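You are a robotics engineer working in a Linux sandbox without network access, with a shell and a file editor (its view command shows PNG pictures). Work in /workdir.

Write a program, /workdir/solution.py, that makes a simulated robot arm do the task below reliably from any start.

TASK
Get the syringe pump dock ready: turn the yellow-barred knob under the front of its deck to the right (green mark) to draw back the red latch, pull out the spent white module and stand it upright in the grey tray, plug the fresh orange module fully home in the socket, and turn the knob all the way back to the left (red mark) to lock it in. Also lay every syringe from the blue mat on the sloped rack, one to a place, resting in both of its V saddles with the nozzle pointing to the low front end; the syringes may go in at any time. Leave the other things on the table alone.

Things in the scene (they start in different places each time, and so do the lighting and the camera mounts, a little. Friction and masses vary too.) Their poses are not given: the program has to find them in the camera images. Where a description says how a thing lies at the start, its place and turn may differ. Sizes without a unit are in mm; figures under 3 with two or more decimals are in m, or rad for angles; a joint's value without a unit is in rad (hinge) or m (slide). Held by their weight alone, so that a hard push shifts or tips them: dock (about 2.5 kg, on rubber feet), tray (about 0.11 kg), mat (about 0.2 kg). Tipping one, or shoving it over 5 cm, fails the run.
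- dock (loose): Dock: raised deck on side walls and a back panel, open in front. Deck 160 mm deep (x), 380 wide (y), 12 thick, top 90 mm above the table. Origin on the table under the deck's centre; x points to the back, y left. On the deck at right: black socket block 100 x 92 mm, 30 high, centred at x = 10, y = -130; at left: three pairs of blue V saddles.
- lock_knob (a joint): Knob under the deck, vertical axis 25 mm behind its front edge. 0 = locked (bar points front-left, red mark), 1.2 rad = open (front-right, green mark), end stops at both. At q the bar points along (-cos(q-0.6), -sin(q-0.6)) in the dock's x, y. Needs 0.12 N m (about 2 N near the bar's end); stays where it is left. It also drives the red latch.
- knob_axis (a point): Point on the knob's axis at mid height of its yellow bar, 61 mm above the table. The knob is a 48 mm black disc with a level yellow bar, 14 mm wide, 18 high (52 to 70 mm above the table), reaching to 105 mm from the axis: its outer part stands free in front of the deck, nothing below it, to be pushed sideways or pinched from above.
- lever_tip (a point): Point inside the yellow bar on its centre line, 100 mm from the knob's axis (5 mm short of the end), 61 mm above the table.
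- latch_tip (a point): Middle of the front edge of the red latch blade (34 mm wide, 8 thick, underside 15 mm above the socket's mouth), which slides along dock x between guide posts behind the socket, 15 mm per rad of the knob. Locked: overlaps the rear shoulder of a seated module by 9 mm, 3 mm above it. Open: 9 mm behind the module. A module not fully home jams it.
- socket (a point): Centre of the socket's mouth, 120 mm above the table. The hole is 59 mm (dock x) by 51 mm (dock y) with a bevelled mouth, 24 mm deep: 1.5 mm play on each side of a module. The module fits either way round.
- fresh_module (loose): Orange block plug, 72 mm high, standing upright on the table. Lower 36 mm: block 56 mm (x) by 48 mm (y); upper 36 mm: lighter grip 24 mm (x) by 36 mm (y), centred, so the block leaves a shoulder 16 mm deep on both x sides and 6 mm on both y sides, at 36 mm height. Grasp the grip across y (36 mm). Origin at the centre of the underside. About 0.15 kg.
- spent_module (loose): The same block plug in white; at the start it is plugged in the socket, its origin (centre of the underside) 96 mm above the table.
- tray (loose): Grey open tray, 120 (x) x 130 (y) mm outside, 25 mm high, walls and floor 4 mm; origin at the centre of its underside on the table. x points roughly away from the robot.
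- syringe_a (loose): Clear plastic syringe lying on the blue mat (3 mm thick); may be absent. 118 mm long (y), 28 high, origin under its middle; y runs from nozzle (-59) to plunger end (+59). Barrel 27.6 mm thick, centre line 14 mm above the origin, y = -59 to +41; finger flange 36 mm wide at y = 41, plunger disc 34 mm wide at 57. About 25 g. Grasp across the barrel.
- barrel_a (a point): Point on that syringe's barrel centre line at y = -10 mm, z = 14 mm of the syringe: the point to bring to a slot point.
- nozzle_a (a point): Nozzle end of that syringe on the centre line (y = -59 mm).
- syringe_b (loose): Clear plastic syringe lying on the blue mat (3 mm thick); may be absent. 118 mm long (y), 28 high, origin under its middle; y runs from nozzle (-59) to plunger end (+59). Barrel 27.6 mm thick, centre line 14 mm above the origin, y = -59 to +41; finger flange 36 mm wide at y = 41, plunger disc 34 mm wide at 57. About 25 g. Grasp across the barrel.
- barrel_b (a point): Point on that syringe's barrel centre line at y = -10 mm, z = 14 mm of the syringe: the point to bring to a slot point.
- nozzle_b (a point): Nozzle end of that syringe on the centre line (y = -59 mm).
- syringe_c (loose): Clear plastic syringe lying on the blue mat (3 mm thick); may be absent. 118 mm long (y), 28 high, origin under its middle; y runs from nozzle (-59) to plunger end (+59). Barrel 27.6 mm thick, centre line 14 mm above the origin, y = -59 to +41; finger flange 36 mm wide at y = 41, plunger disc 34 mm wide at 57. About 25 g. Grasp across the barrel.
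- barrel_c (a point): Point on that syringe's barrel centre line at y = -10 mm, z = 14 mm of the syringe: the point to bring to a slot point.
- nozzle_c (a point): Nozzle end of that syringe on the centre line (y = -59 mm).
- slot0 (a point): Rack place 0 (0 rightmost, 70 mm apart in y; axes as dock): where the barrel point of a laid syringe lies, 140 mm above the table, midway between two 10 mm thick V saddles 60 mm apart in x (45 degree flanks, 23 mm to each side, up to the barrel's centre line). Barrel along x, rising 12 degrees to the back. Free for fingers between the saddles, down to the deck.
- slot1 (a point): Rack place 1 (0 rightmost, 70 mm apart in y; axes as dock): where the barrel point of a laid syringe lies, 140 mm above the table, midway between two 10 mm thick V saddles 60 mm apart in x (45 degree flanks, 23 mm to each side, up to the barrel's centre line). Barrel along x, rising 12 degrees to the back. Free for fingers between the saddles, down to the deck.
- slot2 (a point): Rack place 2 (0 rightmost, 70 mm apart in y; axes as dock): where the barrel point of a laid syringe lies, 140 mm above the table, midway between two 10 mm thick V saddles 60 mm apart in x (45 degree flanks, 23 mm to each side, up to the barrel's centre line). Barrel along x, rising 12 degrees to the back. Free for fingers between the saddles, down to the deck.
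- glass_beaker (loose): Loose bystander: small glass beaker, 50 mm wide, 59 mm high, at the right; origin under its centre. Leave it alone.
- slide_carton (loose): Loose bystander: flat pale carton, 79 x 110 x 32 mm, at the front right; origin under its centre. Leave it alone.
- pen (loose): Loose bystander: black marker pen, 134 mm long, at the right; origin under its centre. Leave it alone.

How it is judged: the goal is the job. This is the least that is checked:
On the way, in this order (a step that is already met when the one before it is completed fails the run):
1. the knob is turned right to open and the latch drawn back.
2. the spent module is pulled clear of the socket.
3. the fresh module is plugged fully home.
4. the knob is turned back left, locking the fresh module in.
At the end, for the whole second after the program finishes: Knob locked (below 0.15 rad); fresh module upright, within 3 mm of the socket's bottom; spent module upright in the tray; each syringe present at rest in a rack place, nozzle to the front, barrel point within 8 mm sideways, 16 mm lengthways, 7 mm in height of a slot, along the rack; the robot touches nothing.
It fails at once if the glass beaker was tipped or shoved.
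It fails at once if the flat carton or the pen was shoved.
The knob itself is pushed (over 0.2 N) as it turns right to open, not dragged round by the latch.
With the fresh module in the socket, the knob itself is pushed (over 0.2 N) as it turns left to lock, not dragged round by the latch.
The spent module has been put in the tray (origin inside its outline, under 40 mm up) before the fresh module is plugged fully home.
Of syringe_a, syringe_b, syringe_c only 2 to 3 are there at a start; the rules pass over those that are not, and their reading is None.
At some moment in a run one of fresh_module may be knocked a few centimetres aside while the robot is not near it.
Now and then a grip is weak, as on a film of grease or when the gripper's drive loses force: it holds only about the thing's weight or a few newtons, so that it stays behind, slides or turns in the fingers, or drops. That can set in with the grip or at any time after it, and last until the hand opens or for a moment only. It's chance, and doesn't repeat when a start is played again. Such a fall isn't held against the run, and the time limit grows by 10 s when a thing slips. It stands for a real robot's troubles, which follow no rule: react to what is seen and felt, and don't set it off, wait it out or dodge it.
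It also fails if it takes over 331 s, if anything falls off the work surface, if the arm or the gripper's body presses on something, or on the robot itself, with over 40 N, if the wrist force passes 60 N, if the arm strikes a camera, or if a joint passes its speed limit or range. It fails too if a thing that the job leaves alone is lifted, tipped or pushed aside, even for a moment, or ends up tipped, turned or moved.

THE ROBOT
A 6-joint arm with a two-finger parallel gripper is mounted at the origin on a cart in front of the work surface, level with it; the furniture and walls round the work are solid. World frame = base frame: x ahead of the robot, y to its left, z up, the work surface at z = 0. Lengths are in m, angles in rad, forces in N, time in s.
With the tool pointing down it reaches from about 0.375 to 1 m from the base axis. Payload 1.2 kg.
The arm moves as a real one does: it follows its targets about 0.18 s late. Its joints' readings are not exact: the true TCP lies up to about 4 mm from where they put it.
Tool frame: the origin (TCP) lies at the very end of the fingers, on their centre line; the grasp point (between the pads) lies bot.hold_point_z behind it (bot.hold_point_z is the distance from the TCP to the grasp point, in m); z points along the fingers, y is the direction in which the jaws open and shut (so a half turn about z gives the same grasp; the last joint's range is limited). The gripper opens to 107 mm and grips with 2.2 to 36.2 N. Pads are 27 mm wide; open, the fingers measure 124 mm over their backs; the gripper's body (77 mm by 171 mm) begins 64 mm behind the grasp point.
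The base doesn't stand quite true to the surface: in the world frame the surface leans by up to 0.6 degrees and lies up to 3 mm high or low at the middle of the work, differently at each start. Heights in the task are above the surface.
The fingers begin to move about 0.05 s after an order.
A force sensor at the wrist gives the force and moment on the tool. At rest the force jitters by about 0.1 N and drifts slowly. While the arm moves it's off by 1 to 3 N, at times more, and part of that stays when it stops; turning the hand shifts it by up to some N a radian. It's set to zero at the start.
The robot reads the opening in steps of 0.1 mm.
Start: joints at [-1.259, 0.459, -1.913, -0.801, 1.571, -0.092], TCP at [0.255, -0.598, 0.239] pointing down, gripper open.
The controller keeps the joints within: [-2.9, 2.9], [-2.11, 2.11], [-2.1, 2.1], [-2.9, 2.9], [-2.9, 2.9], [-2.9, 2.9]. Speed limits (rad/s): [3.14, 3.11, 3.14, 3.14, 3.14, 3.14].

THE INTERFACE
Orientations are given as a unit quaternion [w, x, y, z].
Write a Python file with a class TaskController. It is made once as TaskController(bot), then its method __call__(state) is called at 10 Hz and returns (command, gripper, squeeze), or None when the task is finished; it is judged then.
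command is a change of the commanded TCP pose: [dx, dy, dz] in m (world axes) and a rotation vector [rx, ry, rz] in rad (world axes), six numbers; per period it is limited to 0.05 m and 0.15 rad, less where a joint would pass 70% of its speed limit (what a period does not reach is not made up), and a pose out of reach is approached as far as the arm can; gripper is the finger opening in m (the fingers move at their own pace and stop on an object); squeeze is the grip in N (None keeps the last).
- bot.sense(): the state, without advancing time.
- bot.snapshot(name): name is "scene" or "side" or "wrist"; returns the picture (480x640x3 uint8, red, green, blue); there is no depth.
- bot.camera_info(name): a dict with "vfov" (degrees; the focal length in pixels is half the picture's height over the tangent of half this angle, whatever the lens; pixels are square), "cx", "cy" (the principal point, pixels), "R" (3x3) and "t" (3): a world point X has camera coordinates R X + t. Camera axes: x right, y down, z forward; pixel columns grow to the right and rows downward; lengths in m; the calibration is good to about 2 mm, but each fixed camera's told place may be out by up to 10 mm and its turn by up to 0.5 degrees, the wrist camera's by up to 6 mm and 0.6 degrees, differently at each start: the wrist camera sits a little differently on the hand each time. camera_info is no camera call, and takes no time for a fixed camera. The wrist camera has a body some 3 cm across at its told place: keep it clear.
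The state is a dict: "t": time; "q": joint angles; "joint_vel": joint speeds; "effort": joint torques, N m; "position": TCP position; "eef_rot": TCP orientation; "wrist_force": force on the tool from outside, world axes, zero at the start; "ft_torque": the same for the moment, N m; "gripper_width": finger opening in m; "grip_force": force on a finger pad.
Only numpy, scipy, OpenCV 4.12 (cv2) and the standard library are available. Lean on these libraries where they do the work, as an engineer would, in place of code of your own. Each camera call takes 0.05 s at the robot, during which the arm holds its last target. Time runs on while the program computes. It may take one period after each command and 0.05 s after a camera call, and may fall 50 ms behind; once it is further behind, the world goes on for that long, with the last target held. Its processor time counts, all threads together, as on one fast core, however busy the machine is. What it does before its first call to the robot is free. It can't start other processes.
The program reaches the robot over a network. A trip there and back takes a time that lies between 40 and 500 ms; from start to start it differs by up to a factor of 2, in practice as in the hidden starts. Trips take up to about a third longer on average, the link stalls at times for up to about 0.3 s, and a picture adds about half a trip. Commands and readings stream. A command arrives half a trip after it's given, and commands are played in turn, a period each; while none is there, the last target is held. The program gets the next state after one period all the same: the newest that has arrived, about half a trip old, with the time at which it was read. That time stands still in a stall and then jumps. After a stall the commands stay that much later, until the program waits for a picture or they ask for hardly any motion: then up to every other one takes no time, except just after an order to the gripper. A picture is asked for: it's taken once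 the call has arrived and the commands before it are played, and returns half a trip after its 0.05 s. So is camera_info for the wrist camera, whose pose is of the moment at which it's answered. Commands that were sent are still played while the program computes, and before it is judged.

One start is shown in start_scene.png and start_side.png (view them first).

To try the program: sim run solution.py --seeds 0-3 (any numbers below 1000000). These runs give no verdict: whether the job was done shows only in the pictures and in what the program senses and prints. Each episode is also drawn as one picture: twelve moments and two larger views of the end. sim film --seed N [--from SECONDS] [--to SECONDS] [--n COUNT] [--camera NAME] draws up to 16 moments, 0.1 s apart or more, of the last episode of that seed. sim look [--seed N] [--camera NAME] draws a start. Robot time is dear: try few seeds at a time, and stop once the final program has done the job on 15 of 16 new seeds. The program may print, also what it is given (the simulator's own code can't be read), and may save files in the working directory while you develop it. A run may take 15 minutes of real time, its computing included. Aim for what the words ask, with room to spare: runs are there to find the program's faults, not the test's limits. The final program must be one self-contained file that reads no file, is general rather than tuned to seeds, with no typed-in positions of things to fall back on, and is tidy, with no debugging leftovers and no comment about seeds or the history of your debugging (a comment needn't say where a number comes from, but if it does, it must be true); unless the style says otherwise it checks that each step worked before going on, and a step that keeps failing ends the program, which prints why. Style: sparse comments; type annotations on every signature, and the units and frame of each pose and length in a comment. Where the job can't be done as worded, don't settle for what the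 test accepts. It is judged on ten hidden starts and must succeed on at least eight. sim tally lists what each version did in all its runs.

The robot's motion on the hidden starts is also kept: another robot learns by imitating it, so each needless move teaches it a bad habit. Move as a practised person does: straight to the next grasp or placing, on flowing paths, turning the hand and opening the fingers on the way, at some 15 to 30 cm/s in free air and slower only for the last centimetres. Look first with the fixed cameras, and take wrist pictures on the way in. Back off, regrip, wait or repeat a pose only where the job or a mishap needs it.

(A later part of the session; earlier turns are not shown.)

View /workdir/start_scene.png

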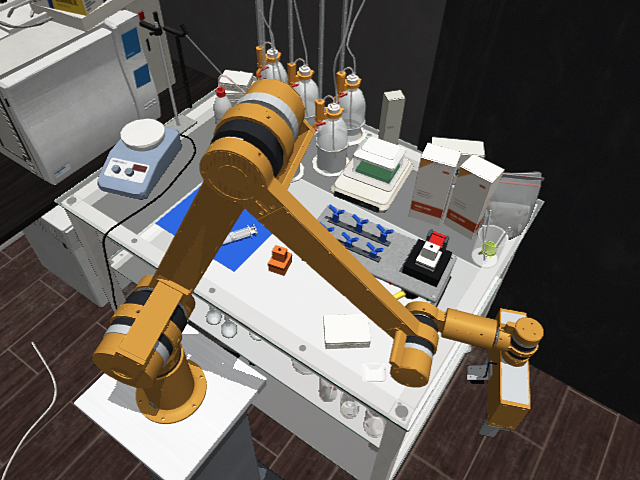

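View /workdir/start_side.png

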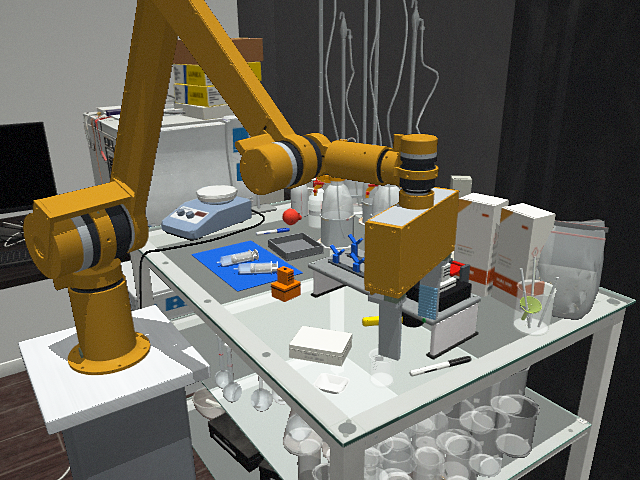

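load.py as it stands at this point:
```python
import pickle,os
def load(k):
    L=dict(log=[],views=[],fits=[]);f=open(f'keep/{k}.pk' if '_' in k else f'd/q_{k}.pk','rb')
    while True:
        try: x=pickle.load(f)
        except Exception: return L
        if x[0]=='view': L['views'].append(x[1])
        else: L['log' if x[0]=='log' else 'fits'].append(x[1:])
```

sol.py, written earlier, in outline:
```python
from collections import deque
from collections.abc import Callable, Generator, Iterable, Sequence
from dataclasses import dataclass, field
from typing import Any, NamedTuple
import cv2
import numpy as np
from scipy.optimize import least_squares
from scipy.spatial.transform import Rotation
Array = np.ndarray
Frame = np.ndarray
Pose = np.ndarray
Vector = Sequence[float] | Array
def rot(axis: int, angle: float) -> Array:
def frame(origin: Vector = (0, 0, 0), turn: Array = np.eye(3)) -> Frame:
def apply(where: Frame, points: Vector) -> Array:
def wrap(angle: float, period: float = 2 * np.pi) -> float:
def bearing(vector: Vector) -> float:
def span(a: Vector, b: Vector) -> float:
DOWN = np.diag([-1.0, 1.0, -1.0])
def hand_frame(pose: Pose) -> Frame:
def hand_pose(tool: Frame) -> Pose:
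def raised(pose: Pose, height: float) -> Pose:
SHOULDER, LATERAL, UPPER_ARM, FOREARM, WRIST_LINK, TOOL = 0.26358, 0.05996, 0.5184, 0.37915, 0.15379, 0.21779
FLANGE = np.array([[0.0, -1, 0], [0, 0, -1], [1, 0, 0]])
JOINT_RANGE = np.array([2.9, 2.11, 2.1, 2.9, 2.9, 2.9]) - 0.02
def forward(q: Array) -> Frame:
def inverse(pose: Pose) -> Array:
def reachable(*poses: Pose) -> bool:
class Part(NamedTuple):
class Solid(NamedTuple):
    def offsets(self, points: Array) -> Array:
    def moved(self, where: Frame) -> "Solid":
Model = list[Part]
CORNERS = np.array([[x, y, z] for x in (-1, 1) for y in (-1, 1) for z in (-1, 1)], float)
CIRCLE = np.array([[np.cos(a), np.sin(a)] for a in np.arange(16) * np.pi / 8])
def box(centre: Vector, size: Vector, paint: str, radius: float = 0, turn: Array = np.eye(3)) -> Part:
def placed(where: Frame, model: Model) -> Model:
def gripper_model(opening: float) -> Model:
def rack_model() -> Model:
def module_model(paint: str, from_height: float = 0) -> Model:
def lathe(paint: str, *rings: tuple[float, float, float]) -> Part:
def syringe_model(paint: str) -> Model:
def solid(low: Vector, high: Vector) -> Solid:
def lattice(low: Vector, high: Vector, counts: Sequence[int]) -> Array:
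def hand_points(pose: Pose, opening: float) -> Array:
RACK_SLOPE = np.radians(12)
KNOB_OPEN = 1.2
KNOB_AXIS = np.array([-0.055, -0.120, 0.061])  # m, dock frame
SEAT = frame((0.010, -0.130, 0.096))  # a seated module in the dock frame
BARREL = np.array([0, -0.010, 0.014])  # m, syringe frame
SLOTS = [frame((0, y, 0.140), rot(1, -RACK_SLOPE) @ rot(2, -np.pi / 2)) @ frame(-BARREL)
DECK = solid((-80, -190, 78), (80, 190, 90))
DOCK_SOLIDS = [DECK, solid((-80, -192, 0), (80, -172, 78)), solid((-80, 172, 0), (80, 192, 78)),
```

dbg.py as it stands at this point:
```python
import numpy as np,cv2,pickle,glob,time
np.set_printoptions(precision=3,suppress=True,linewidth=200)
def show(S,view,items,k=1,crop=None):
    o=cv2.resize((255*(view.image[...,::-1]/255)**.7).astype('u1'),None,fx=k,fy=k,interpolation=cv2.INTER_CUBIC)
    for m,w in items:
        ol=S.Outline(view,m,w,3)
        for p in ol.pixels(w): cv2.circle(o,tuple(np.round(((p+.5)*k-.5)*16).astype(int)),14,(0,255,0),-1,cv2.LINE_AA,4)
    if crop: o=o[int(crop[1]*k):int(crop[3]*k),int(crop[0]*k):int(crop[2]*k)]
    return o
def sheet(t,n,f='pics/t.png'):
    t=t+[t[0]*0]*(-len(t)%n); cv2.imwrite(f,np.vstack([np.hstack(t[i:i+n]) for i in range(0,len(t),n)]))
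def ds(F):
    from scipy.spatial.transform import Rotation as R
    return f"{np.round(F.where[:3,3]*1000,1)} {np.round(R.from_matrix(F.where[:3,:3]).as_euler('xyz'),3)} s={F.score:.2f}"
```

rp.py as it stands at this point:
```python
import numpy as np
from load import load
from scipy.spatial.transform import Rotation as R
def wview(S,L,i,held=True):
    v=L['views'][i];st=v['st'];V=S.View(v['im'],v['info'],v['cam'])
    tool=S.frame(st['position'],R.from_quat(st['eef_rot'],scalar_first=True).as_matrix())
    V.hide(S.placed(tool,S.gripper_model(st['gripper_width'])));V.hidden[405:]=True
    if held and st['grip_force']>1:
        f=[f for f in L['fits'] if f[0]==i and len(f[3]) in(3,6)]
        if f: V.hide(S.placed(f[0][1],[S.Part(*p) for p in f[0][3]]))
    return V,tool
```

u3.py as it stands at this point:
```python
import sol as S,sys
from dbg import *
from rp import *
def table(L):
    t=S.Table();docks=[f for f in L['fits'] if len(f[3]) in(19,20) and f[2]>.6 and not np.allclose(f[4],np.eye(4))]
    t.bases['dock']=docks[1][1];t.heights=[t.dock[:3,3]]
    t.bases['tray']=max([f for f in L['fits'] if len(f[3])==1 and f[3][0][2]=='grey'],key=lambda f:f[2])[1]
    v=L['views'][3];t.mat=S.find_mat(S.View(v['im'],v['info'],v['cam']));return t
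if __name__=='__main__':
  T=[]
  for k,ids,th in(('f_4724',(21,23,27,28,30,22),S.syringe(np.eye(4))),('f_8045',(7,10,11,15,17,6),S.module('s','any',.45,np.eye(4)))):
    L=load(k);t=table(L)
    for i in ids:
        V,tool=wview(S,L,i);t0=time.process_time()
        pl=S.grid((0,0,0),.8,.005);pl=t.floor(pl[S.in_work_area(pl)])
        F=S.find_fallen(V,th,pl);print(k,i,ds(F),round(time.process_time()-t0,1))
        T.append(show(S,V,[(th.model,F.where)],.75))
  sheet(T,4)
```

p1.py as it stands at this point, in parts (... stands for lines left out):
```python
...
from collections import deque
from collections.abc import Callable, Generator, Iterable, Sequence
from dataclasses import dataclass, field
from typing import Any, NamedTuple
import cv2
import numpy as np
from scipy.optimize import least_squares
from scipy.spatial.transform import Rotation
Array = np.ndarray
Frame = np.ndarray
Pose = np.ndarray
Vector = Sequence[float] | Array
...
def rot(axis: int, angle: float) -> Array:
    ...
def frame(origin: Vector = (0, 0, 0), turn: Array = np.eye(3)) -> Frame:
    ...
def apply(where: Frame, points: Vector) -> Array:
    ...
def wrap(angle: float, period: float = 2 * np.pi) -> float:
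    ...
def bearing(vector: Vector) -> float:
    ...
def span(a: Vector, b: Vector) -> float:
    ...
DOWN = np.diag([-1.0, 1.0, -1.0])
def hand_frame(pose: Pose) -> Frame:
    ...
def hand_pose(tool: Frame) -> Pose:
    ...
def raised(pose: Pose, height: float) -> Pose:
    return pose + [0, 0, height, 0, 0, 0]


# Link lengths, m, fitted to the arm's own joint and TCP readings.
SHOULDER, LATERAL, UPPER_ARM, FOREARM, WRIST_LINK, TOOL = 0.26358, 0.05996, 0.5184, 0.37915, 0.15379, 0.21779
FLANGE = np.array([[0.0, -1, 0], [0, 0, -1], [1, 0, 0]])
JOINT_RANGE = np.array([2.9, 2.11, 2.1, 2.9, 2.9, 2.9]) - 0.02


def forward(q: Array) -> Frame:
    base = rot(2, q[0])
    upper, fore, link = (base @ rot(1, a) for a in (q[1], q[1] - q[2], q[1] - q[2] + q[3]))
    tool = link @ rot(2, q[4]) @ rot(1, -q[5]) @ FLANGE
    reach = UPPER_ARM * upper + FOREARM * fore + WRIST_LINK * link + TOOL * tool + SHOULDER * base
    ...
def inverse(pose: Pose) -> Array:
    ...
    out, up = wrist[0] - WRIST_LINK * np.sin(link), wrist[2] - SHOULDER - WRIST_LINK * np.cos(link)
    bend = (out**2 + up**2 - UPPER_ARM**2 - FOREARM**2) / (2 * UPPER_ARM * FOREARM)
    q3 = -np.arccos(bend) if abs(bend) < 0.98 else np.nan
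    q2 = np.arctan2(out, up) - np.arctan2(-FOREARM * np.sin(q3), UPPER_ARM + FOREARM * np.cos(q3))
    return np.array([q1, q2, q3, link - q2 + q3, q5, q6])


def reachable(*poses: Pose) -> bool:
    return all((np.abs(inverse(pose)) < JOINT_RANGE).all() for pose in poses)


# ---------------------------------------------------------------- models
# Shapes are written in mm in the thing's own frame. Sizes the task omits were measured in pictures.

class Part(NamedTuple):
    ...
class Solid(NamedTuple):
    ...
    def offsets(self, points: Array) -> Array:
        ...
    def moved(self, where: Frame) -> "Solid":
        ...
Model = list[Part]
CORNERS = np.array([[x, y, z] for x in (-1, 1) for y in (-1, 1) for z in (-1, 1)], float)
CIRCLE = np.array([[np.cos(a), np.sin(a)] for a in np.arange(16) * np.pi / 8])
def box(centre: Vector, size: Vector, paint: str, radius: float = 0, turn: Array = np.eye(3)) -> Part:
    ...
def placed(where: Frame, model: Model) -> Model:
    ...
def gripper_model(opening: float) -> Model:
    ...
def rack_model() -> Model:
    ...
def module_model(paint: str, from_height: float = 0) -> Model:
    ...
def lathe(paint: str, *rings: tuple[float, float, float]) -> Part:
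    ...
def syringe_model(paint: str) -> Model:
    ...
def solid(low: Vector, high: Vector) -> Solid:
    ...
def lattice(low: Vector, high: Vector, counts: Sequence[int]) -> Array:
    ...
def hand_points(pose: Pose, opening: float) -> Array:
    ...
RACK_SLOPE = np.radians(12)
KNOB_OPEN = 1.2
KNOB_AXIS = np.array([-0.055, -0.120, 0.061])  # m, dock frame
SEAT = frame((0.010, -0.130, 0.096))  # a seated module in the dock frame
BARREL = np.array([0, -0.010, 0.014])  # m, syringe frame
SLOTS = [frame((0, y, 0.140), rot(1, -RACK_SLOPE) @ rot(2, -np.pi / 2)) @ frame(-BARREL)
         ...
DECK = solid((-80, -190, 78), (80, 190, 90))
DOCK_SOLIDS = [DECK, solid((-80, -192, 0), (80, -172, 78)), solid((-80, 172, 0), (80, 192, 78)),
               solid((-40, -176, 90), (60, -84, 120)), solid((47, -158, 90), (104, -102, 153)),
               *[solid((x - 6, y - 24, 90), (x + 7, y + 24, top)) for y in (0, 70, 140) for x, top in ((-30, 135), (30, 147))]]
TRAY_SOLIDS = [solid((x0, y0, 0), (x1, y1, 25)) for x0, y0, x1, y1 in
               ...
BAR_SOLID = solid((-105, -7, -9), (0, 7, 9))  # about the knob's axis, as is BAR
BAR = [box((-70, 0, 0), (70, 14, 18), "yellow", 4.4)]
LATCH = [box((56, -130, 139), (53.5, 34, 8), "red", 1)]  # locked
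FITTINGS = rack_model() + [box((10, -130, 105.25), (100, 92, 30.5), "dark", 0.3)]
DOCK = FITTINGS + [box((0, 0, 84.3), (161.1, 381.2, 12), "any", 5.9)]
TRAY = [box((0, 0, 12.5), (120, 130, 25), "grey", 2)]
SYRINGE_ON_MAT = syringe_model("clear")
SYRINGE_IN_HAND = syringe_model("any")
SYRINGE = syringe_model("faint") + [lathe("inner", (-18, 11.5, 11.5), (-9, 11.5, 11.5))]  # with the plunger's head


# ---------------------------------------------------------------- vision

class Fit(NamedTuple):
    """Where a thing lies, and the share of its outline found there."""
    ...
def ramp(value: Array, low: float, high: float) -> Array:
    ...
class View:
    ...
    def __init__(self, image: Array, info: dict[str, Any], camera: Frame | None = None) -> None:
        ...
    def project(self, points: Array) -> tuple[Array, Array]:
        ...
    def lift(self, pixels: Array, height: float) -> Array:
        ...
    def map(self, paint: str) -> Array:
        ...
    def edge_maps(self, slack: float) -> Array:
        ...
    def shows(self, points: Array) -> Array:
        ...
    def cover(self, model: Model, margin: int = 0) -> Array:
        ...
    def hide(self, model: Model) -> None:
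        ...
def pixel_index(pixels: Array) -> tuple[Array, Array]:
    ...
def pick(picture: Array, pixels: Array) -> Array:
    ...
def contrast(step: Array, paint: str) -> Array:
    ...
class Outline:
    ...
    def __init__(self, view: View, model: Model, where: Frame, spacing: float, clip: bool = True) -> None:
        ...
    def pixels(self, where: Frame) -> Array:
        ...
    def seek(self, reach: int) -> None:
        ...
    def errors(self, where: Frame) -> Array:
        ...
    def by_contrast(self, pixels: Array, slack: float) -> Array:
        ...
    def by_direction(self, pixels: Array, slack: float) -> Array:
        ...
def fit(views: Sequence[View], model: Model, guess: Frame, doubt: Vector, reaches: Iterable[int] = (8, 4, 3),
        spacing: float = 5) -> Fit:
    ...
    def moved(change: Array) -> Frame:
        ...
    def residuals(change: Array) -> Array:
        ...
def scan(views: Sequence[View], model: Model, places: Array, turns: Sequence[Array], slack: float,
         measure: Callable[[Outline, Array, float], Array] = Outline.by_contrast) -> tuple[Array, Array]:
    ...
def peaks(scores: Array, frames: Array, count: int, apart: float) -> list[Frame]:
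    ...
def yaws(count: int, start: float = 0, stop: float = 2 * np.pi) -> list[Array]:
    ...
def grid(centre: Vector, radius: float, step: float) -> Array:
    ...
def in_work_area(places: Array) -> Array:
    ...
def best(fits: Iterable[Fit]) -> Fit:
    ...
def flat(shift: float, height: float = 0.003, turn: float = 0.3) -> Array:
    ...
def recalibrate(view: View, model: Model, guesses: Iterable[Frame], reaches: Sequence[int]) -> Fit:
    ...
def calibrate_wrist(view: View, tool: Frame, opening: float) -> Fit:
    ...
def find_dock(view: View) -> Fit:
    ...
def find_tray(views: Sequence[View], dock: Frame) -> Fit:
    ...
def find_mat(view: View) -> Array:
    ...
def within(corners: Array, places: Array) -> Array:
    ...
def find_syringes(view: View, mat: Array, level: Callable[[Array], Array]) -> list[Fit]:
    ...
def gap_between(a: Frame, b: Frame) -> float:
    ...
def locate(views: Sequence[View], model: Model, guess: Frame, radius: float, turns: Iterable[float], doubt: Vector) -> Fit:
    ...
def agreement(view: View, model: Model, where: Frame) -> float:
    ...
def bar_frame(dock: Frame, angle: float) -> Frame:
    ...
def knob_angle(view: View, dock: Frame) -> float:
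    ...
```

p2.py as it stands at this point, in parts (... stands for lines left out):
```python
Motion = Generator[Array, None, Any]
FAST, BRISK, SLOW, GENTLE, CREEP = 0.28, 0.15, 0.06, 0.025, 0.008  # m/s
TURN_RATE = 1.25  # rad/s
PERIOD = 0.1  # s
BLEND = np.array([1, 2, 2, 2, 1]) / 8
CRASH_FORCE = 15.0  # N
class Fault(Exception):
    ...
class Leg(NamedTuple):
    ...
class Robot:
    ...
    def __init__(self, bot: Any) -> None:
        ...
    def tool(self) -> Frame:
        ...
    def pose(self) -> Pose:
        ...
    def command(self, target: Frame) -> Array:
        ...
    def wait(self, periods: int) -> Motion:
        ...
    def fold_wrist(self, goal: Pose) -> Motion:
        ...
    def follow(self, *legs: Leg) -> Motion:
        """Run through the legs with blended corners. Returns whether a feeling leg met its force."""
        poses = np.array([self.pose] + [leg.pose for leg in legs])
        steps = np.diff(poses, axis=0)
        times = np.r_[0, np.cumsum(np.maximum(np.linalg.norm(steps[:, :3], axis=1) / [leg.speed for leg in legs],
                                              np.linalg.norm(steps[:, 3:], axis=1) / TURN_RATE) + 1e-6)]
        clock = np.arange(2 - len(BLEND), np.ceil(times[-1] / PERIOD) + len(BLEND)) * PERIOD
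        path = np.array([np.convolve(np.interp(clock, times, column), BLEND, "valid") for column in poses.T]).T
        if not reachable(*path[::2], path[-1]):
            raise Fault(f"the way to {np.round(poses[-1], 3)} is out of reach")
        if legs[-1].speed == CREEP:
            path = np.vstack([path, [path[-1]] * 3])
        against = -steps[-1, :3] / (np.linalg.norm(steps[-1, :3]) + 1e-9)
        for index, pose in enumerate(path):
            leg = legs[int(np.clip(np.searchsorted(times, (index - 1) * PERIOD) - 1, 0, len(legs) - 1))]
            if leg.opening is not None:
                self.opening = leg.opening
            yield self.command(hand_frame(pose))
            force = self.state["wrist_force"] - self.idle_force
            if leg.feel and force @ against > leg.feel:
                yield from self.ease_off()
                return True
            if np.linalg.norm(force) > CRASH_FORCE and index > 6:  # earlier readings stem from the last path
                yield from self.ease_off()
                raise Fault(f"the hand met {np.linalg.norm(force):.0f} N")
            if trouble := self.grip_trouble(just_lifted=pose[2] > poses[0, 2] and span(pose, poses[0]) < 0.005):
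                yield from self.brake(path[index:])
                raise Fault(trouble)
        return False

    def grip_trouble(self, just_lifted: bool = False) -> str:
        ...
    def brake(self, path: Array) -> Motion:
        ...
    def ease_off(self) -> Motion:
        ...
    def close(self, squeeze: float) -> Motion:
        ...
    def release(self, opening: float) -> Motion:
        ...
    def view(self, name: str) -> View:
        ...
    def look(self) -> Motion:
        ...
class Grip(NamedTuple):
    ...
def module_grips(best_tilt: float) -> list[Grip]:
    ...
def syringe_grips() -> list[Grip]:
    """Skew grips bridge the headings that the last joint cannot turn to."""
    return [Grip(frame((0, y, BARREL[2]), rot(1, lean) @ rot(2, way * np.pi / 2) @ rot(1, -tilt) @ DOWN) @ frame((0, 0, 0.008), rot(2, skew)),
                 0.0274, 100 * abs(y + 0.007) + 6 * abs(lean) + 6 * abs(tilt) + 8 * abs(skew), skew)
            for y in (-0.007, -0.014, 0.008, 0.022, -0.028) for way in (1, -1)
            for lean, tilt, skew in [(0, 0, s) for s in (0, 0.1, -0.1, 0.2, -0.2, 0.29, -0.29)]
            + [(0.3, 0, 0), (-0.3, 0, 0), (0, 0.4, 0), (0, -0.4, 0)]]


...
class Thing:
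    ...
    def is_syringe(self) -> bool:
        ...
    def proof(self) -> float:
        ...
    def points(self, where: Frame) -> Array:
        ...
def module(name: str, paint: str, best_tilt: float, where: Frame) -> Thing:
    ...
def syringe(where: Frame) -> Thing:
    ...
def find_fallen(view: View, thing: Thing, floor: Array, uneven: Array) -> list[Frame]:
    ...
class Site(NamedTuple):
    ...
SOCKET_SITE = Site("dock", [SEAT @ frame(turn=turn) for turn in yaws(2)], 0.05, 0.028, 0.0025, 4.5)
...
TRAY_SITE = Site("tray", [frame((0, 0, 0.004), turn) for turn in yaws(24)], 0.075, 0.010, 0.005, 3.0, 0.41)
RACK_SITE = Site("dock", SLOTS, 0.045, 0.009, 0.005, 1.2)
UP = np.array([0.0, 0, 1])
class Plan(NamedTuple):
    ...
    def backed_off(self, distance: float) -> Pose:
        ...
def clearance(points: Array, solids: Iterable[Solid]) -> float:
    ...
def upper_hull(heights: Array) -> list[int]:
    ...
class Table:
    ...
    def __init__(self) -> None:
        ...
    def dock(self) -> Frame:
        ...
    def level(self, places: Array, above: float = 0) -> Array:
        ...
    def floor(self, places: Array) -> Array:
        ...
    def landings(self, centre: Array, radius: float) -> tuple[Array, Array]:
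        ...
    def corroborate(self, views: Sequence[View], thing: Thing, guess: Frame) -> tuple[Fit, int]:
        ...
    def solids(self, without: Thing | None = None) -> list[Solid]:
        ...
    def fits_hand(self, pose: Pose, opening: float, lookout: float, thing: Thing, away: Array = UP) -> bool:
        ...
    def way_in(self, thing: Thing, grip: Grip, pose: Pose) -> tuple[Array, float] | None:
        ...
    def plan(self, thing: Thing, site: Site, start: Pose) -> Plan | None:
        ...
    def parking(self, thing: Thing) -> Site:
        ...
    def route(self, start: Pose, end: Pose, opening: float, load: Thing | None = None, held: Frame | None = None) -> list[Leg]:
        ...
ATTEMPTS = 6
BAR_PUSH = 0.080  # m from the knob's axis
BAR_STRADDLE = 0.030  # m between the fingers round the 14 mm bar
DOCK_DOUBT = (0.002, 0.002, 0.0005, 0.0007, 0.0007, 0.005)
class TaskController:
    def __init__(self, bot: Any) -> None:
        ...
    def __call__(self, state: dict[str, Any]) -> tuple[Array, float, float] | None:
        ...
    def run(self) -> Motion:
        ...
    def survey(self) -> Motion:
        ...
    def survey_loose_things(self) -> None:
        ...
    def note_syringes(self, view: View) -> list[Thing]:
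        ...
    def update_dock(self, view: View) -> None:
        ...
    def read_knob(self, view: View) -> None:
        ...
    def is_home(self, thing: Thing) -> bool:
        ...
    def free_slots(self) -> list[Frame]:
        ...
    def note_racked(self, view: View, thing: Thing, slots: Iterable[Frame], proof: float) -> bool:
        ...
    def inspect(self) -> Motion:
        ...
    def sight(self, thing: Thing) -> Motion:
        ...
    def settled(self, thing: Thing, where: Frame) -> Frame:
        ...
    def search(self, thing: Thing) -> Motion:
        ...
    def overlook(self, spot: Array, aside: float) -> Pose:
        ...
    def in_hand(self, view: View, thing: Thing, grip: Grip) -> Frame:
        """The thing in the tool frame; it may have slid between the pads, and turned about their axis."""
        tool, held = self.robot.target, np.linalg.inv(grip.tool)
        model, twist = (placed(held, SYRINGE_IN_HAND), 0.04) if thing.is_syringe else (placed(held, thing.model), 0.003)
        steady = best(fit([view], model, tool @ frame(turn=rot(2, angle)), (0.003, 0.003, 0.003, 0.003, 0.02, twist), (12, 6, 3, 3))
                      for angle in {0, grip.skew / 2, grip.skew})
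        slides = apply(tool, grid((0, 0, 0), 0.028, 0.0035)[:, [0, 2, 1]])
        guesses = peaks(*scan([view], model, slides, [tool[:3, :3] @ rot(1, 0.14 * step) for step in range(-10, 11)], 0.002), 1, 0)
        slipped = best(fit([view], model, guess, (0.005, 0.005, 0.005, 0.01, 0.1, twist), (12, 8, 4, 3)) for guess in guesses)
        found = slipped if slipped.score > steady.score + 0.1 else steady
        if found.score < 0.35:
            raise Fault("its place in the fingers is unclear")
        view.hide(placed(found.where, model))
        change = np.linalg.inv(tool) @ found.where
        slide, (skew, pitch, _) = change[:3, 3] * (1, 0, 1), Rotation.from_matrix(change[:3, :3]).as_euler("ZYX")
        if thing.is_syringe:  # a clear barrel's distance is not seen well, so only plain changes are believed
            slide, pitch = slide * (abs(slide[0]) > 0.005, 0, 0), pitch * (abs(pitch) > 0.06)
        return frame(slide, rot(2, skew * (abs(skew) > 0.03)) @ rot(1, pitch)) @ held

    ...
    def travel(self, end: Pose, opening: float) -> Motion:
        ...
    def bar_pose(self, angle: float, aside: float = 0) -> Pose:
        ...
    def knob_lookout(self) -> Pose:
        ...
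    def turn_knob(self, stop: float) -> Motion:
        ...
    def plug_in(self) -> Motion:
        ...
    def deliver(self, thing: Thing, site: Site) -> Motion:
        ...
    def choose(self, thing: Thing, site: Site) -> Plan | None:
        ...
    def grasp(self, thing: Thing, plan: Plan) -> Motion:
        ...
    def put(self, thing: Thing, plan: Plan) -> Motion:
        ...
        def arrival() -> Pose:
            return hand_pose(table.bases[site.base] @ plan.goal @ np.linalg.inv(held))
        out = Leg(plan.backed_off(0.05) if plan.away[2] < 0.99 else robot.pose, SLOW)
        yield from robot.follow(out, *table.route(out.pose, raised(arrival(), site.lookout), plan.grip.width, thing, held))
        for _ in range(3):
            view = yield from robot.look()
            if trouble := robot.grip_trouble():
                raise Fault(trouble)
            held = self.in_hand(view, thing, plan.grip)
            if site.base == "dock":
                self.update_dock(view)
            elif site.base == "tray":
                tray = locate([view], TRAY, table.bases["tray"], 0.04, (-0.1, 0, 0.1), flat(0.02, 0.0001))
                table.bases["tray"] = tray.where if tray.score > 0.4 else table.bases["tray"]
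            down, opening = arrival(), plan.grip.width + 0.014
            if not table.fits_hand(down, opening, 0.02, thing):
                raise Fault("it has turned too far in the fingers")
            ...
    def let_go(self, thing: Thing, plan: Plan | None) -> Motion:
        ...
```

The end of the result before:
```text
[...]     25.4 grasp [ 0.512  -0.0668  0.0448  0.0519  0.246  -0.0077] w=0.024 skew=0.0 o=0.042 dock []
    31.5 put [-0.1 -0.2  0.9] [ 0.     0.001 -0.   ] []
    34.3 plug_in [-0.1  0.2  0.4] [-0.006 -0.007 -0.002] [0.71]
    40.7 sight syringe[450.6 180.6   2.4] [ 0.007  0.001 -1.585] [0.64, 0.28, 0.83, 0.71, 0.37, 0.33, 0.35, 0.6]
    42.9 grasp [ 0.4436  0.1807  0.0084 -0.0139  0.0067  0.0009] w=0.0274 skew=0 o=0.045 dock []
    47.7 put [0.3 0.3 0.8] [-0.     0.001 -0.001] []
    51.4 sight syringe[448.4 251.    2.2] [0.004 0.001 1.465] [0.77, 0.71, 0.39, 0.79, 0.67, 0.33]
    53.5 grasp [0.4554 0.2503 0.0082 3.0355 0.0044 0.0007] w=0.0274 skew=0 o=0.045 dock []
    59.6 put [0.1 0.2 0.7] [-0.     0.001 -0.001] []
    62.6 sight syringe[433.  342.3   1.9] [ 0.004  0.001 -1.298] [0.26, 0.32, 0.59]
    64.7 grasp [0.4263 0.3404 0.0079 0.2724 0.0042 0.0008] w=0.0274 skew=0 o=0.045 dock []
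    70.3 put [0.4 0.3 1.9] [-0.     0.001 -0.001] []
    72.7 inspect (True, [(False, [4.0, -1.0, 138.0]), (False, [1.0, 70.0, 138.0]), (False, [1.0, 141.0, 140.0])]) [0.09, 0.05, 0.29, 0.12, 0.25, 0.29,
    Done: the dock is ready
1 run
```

```bash
cd /workdir && cp d/q_4806.pk keep/m_4806.pk; python3 -c "
from load import load
L=load('4806');print([(i,round(v['st']['t'],1),round(v['st']['gripper_width']*1000,1)) for i,v in enumerate(L['views'])])"; cat > u14.py <<'E'
import sol as S,sys
from dbg import *
from rp import *
T=[]
for k in('m_4806','n_2794','n_8527'):
  L=load(k)
  for i,v in enumerate(L['views']):
    fs=[f for f in L['fits'] if f[0]==i and len(f[3])==6 and f[3][0][2]=='any']
    if v['st']['grip_force']>.5 and fs and abs(S.hand_pose(wview(S,L,i)[1])[3])>2:
        V,tool=wview(S,L,i,False);f=max(fs,key=lambda f:f[2]);print(k,i,[ds(S.Fit(np.linalg.inv(tool)@f[1],f[2])) for f in fs])
        T.append(show(S,V,[([S.Part(*p) for p in f[3]],f[1])],1.5,(170,100,490,480)))
sheet(T,4)
E
python3 u14.py
```

View /workdir/pics/t.png

```text
[(0, 0.3, 106.7), (1, 0.3, 106.7), (2, 5.1, 59.9), (3, 5.4, 59.9), (4, 8.6, 30.0), (5, 11.1, 54.0), (6, 16.8, 36.0), (7, 19.8, 50.0), (8, 22.6, 54.0), (9, 27.4, 36.0), (10, 31.5, 59.9), (11, 34.5, 30.0), (12, 37.7, 45.4), (13, 42.3, 27.2), (14, 47.0, 48.0), (15, 53.3, 28.6), (16, 60.7, 100.0), (17, 62.4, 48.0), (18, 69.0, 28.7), (19, 69.2, 28.7), (20, 75.6, 45.4), (21, 80.8, 27.2), (22, 84.3, 100.0), (23, 84.8, 100.0), (24, 85.0, 100.0)]
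m_4806 15 ['[-0.8 -1.4  5.2] [-0.     0.005 -0.009] s=0.44', '[-0.8 -1.1  5.9] [-0.     0.002 -0.019] s=0.42', '[-1.7 -1.3  3.9] [-0.001 -0.015 -0.015] s=0.33', '[-6.6 -2.   8.6] [-0.002  0.047 -0.01 ] s=0.54']
m_4806 19 ['[-0.5 -1.6  2.5] [-0.     0.009  0.006] s=0.36', '[-0.5 -1.3  4.2] [ 0.     0.005 -0.003] s=0.44', '[-0.6 -1.2  4.5] [-0.     0.001 -0.006] s=0.47', '[-3.4 -1.4 22.7] [0.    0.012 0.003] s=0.37']
n_2794 17 ['[-0.1 -0.4  1. ] [ 0.     0.007 -0.002] s=0.73', '[ 2.7 -1.6 11.2] [0.016 0.327 0.036] s=0.37']
n_2794 19 ['[-0.5 -0.4  0.5] [0.    0.004 0.002] s=0.74', '[ 9.6 -2.6 17.5] [0.05  0.592 0.09 ] s=0.44']
n_8527 15 ['[ 0.2 -1.5 12.1] [-0.    -0.022  0.003] s=0.77', '[21.4 -1.7 13.1] [ 0.098 -1.26  -0.102] s=0.39']
```

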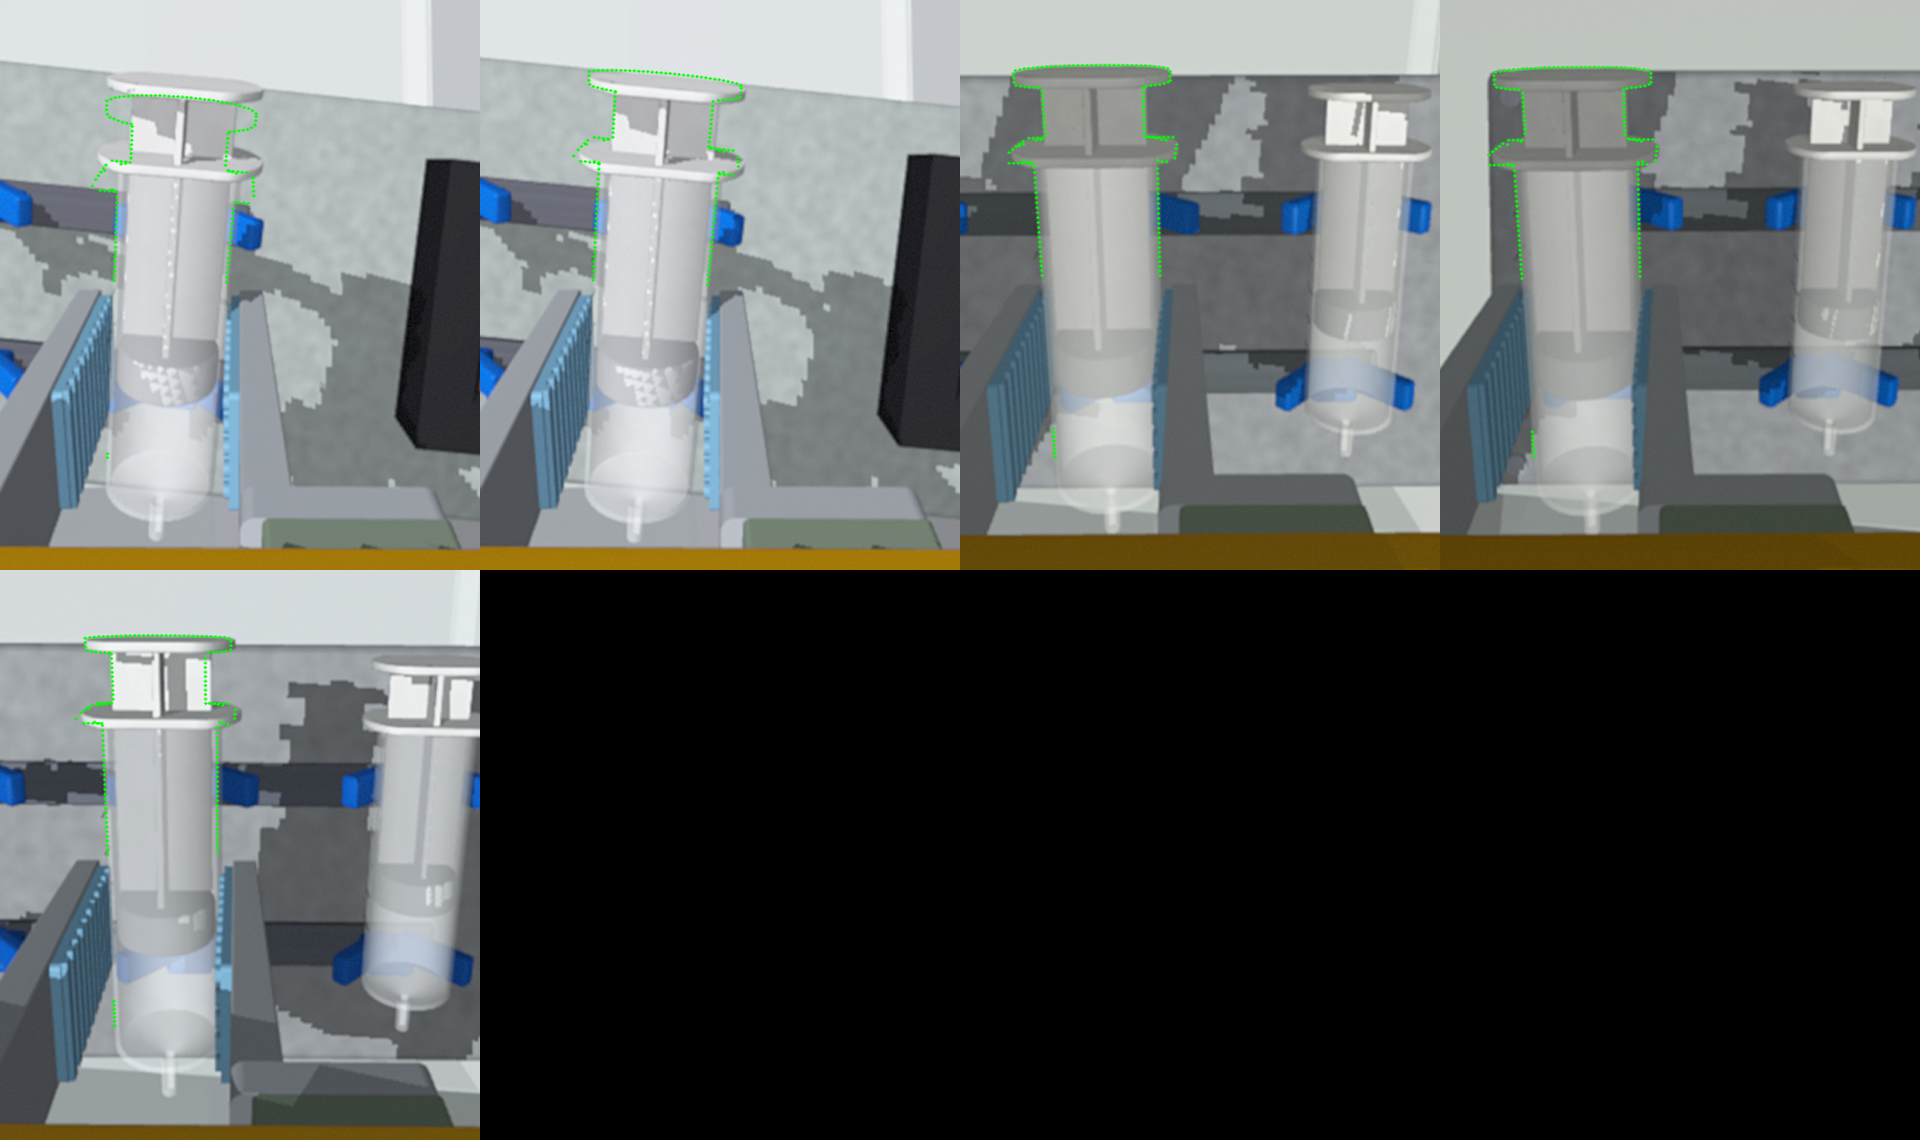

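```bash
cd /workdir && cat > u15.py <<'E'
import sol as S,sys,glob
from dbg import *
from rp import *
for f in sorted(glob.glob('keep/[nm]_*.pk')):
  k=f[5:-3];L=load(k)
  for i,v in enumerate(L['views']):
    fs=[f for f in L['fits'] if f[0]==i and len(f[3])==6 and f[3][0][2]=='any']
    if v['st']['grip_force']>.5 and fs:
        V,tool=wview(S,L,i,False);o=''
        for paint in('any','faint'):
            m=[S.Part(*p)._replace(paint=paint) for p in fs[0][3]]
            st=S.fit([V],m,tool,(.003,.003,.003,.003,.02,.04),(12,6,3,3))
            sl=S.apply(tool,S.grid((0,0,0),.028,.0035)[:,[0,2,1]])
            g=S.peaks(*S.scan([V],m,sl,[tool[:3,:3]@S.rot(1,.14*s) for s in range(-10,11)],.002),1,0)[0]
            sp=S.fit([V],m,g,(.005,.005,.005,.01,.1,.04),(12,8,4,3))
            c=np.linalg.inv(tool)@st.where;d=np.linalg.inv(tool)@sp.where
            o+=' | %.2f %.2f x%.0f p%.2f y%.2f; %.2f %.2f x%.0f p%.2f'%(st.score,S.agreement(V,m,st.where),c[0,3]*1e3,c[0,2],c[1,0],sp.score,S.agreement(V,m,sp.where),d[0,3]*1e3,d[0,2])
        print(k,i,o)
E
python3 u15.py
```

```text
m_4806 13  | 0.72 0.26 x-2 p-0.01 y0.02; 0.41 0.26 x20 p0.92 | 0.88 0.26 x-2 p-0.01 y0.02; 0.57 0.26 x20 p0.91
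m_4806 15  | 0.44 0.34 x-1 p0.01 y-0.01; 0.54 0.26 x-7 p0.05 | 0.74 0.34 x-1 p-0.00 y-0.02; 0.45 0.22 x17 p-0.93
m_4806 19  | 0.36 0.32 x-0 p0.01 y0.01; 0.37 0.28 x-3 p0.01 | 0.62 0.32 x-1 p0.00 y0.01; 0.49 0.17 x19 p-0.97
m_4806 21  | 0.71 0.30 x-2 p-0.01 y0.01; 0.29 0.12 x25 p-0.98 | 0.92 0.31 x-2 p-0.01 y0.01; 0.52 0.19 x21 p0.91
n_2794 15  | 0.74 0.33 x-2 p-0.01 y-0.00; 0.43 0.17 x8 p0.66 | 0.92 0.33 x-2 p-0.01 y-0.00; 0.62 0.25 x11 p0.76
n_2794 17  | 0.73 0.36 x-0 p0.01 y-0.00; 0.37 0.22 x3 p0.32 | 0.75 0.37 x-0 p0.01 y-0.00; 0.35 0.13 x26 p0.82
n_2794 19  | 0.74 0.36 x-1 p0.00 y0.00; 0.44 0.16 x10 p0.56 | 0.78 0.36 x-1 p0.00 y0.00; 0.39 0.16 x27 p-0.99
n_3153 13  | 0.68 0.30 x-1 p-0.00 y0.01; 0.31 0.18 x16 p0.85 | 0.85 0.32 x-2 p-0.01 y0.01; 0.66 0.23 x16 p0.85
n_3153 15  | 0.82 0.29 x-2 p-0.01 y0.01; 0.47 0.20 x7 p0.68 | 0.84 0.30 x-2 p-0.01 y0.01; 0.67 0.25 x21 p0.92
n_3153 17  | 0.71 0.28 x-2 p-0.01 y0.01; 0.47 0.26 x23 p0.93 | 0.77 0.28 x-2 p-0.01 y0.01; 0.61 0.27 x23 p0.93
n_4469 13  | 0.60 0.29 x-2 p-0.00 y-0.00; 0.43 0.18 x7 p0.15 | 0.75 0.31 x-2 p-0.00 y0.00; 0.68 0.29 x23 p0.99
n_4469 15  | 0.72 0.28 x-2 p-0.00 y0.01; 0.29 0.06 x27 p0.81 | 0.92 0.30 x-2 p-0.00 y0.00; 0.63 0.31 x25 p0.99
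n_4469 17  | 0.85 0.33 x-0 p-0.01 y0.00; 0.44 0.18 x8 p0.66 | 0.83 0.32 x-0 p-0.01 y0.00; 0.66 0.20 x21 p0.97
n_4806 13  | 0.44 0.29 x-1 p-0.00 y0.01; 0.43 0.22 x11 p0.50 | 0.82 0.28 x-2 p-0.01 y0.01; 0.53 0.20 x11 p0.51
n_6667 14  | 0.91 0.33 x-3 p-0.00 y0.00; 0.43 0.17 x6 p0.64 | 0.94 0.34 x-3 p-0.00 y0.00; 0.48 0.20 x14 p0.84
n_6667 16  | 0.98 0.34 x-3 p-0.01 y0.01; 0.55 0.18 x6 p0.65 | 1.00 0.34 x-3 p-0.01 y0.01; 0.48 0.15 x14 p0.85
n_7280 14  | 0.64 0.33 x-1 p0.00 y0.01; 0.46 0.24 x1 p0.24 | 0.71 0.33 x-1 p0.00 y-0.00; 0.47 0.19 x2 p0.29
n_7280 16  | 0.96 0.32 x-2 p-0.00 y0.00; 0.53 0.19 x5 p0.57 | 0.94 0.32 x-2 p-0.00 y0.00; 0.44 0.17 x21 p0.91
n_7694 14  | 0.81 0.31 x-0 p-0.01 y0.00; 0.40 0.22 x30 p0.94 | 0.83 0.31 x-0 p-0.01 y0.00; 0.33 0.16 x23 p0.91
n_7694 16  | 0.91 0.31 x-1 p-0.01 y0.00; 0.45 0.17 x8 p0.67 | 0.93 0.31 x-1 p-0.01 y0.00; 0.58 0.24 x22 p0.93
n_8045 14  | 0.83 0.29 x0 p-0.01 y0.00; 0.43 0.21 x12 p0.73 | 0.95 0.30 x0 p-0.01 y0.00; 0.41 0.13 x20 p0.81
n_8045 16  | 0.91 0.29 x0 p-0.01 y0.01; 0.51 0.21 x10 p0.68 | 0.96 0.29 x0 p-0.01 y0.00; 0.52 0.15 x21 p0.85
n_8045 18  | 0.90 0.28 x-1 p-0.01 y0.00; 0.48 0.20 x11 p0.74 | 0.96 0.29 x-1 p-0.01 y0.01; 0.64 0.18 x18 p0.87
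n_8527 13  | 0.36 0.24 x-2 p-0.00 y0.00; 0.23 0.14 x26 p0.91 | 0.80 0.27 x-2 p-0.01 y0.00; 0.50 0.17 x24 p0.92
n_8527 15  | 0.77 0.37 x0 p-0.02 y0.00; 0.39 0.16 x21 p-0.95 | 0.55 0.35 x1 p-0.02 y0.00; 0.64 0.33 x-1 p-0.02
n_8527 17  | 0.65 0.26 x-1 p-0.01 y0.02; 0.25 0.12 x19 p0.68 | 0.81 0.27 x-1 p-0.01 y0.02; 0.46 0.19 x25 p0.92
n_9964 19  | 0.93 0.35 x-2 p-0.01 y-0.00; 0.64 0.19 x6 p0.60 | 0.94 0.36 x-2 p-0.01 y-0.00; 0.61 0.26 x20 p0.92
n_9964 21  | 0.87 0.33 x-2 p-0.01 y-0.00; 0.35 0.17 x20 p0.91 | 0.94 0.33 x-2 p-0.01 y0.00; 0.54 0.22 x21 p0.92
```

```bash
cd /workdir && python3 - <<'E'
def sub(s,a,b):
    assert s.count(a)==1,(s.count(a),a)
    return s.replace(a,b)
s=open('p1.py').read()
s=sub(s,'''SYRINGE_IN_HAND = syringe_model("any")
SYRINGE = syringe_model("faint") + [''','''SYRINGE_IN_HAND = syringe_model("faint")
SYRINGE = SYRINGE_IN_HAND + [''')
s=sub(s,"2.9, 2.9, 2.9]) - 0.02\n","2.9, 2.9, 2.9])\n")
s=sub(s,'''def reachable(*poses: Pose) -> bool:
    return all((np.abs(inverse(pose)) < JOINT_RANGE).all() for pose in poses)''','''def reachable(*poses: Pose, spare: float = 0.05) -> bool:
    return all((np.abs(inverse(pose)) < JOINT_RANGE - spare).all() for pose in poses)''')
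open('p1.py','w').write(s)
s=open('p2.py').read()
s=sub(s,"if not reachable(*path[::2], path[-1]):","if not reachable(*path[::2], path[-1], spare=0.015):")
s=sub(s,"0.2, -0.2, 0.29, -0.29)","0.2, -0.2, 0.3, -0.3)")
s=sub(s,"            if not table.fits_hand(down, opening, 0.02, thing):\n","            if not reachable(down, spare=0.015) or clearance(hand_points(down, plan.grip.width), table.solids(thing)) == 0:\n")
a=s.index("        slides = apply(tool, grid");b=s.index("            raise Fault(\"its place in")
s=s[:a]+'''        if found.score < 0.75:
            slides = apply(tool, grid((0, 0, 0), 0.028, 0.0035)[:, [0, 2, 1]])
            guesses = peaks(*scan([view], model, slides, [tool[:3, :3] @ rot(1, 0.14 * step) for step in range(-10, 11)], 0.002), 1, 0)
            slipped = best(fit([view], model, guess, (0.005, 0.005, 0.005, 0.01, 0.1, twist), (12, 8, 4, 3)) for guess in guesses)
            found = slipped if slipped.score > found.score + 0.15 else found
        if found.score < 0.35:
'''+s[b:]
s=sub(s,'''        steady = best(fit([view], model, tool @ frame(turn=rot(2, angle)), (0.003, 0.003, 0.003, 0.003, 0.02, twist), (12, 6, 3, 3))
                      for angle''','''        found = best(fit([view], model, tool @ frame(turn=rot(2, angle)), (0.003, 0.003, 0.003, 0.003, 0.02, twist), (12, 6, 3, 3))
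                     for angle''')
s=sub(s,'''        if thing.is_syringe:  # a clear barrel's distance is not seen well, so only plain changes are believed
            slide, pitch = slide * (abs(slide[0]) > 0.005, 0, 0), pitch * (abs(pitch) > 0.06)
''','''        if thing.is_syringe:  # the saddles forgive small shifts, and a clear barrel's distance is not seen well
            slide, pitch = (slide[0] - np.clip(slide[0], -0.006, 0.006), 0, 0), pitch * (abs(pitch) > 0.06)
''')
open('p2.py','w').write(s)
E
cat p1.py p2.py > sol.py
cat > u16.py <<'E'
# planner coverage: syringes of every yaw and place against docks of every yaw and each single free slot
import sol as S
from dbg import *
from rp import *
from u3 import table
import collections
L=load('n_4806');t=table(L);rng=np.random.default_rng(1);C=collections.Counter();tm=0
for n in range(600):
    t.bases['dock']=S.frame((rng.uniform(.54,.65),rng.uniform(-.19,-.11),0),S.rot(2,rng.uniform(-.15,.15)))
    th=S.syringe(S.frame((rng.uniform(.39,.48),rng.uniform(.15,.37),.002),S.rot(2,rng.uniform(1.2,2.4) if n%2 else rng.uniform(-3.2,3.2))));t.things=[th]
    site=S.RACK_SITE._replace(frames=[S.SLOTS[n%3]]);start=np.array([.55,-.1,.14,0,.2,0]);t0=time.process_time()
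    p=t.plan(th,site,start);tm=max(tm,time.process_time()-t0)
    if not p: C['none']+=1;print(th.where[:2,3],S.bearing(th.where[:3,0]),t.dock[:2,3]);continue
    put=S.hand_pose(t.dock@p.goal@p.grip.tool)
    C[('rev' if abs(put[3])>1.5 else 'fwd',abs(p.grip.skew),round(p.grip.cost-8*abs(p.grip.skew),1))]+=1
print(sorted(C.items(),key=str),tm)
E
python3 u16.py; sim film --seed 14 --from 0 --to 34 --n 16 --camera side
```

```text
[0.461 0.192] 1.935130631260992 [ 0.556 -0.124]
[0.46  0.266] 1.9338956764461857 [ 0.548 -0.113]
[0.454 0.362] 2.115319267495725 [ 0.572 -0.113]
[0.392 0.214] 1.7966347822939381 [ 0.638 -0.156]
[0.398 0.35 ] 2.1058547776837035 [ 0.627 -0.15 ]
[0.416 0.284] 2.152995550532757 [ 0.624 -0.177]
[0.397 0.342] 2.242059815717462 [ 0.573 -0.159]
[0.404 0.364] 2.2959015680130195 [ 0.59  -0.116]
[0.409 0.243] 2.0629460523013416 [ 0.569 -0.113]
[0.41  0.367] 2.285316200664811 [ 0.593 -0.116]
[0.414 0.345] 2.3175837788616915 [ 0.577 -0.151]
[0.411 0.194] 1.7666704362964913 [ 0.542 -0.139]
[0.439 0.292] 2.06406608930951 [ 0.593 -0.113]
[0.48  0.206] 1.8617983747192084 [ 0.577 -0.138]
[0.448 0.358] 2.1882302616958063 [ 0.622 -0.136]
[0.413 0.161] 1.9157356119577933 [ 0.546 -0.188]
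[0.449 0.162] 1.8986265071551964 [ 0.628 -0.117]
[0.446 0.278] 2.023092833996975 [ 0.563 -0.149]
[0.417 0.188] 1.7604341136479378 [ 0.637 -0.183]
[0.474 0.221] 1.8731523370942793 [ 0.572 -0.152]
[0.414 0.369] 2.256255829595637 [ 0.606 -0.18 ]
[0.403 0.266] 2.0613743265014444 [ 0.547 -0.144]
[0.404 0.287] 2.078953100735709 [ 0.548 -0.13 ]
[0.402 0.348] 2.2055546000617507 [ 0.642 -0.119]
[0.476 0.33 ] 2.091722378953322 [ 0.588 -0.167]
[0.441 0.338] 2.016500660866586 [ 0.614 -0.16 ]
[0.413 0.332] 2.068250040802247 [ 0.639 -0.113]
[0.424 0.233] 1.790617012459804 [ 0.57  -0.136]
[('none', 28), (('fwd', 0, 0.0), 399), (('fwd', 0, 1.8), 6), (('fwd', 0.1, 0.0), 35), (('rev', 0, 0.0), 89), (('rev', 0, 0.7), 1), (('rev', 0, 1.8), 5), (('rev', 0, 2.5), 1), (('rev', 0.1, 0.0), 35), (('rev', 0.1, 0.7), 1)] 0.32436502500000053
picture: /workdir/pics/part_4_14.png
```

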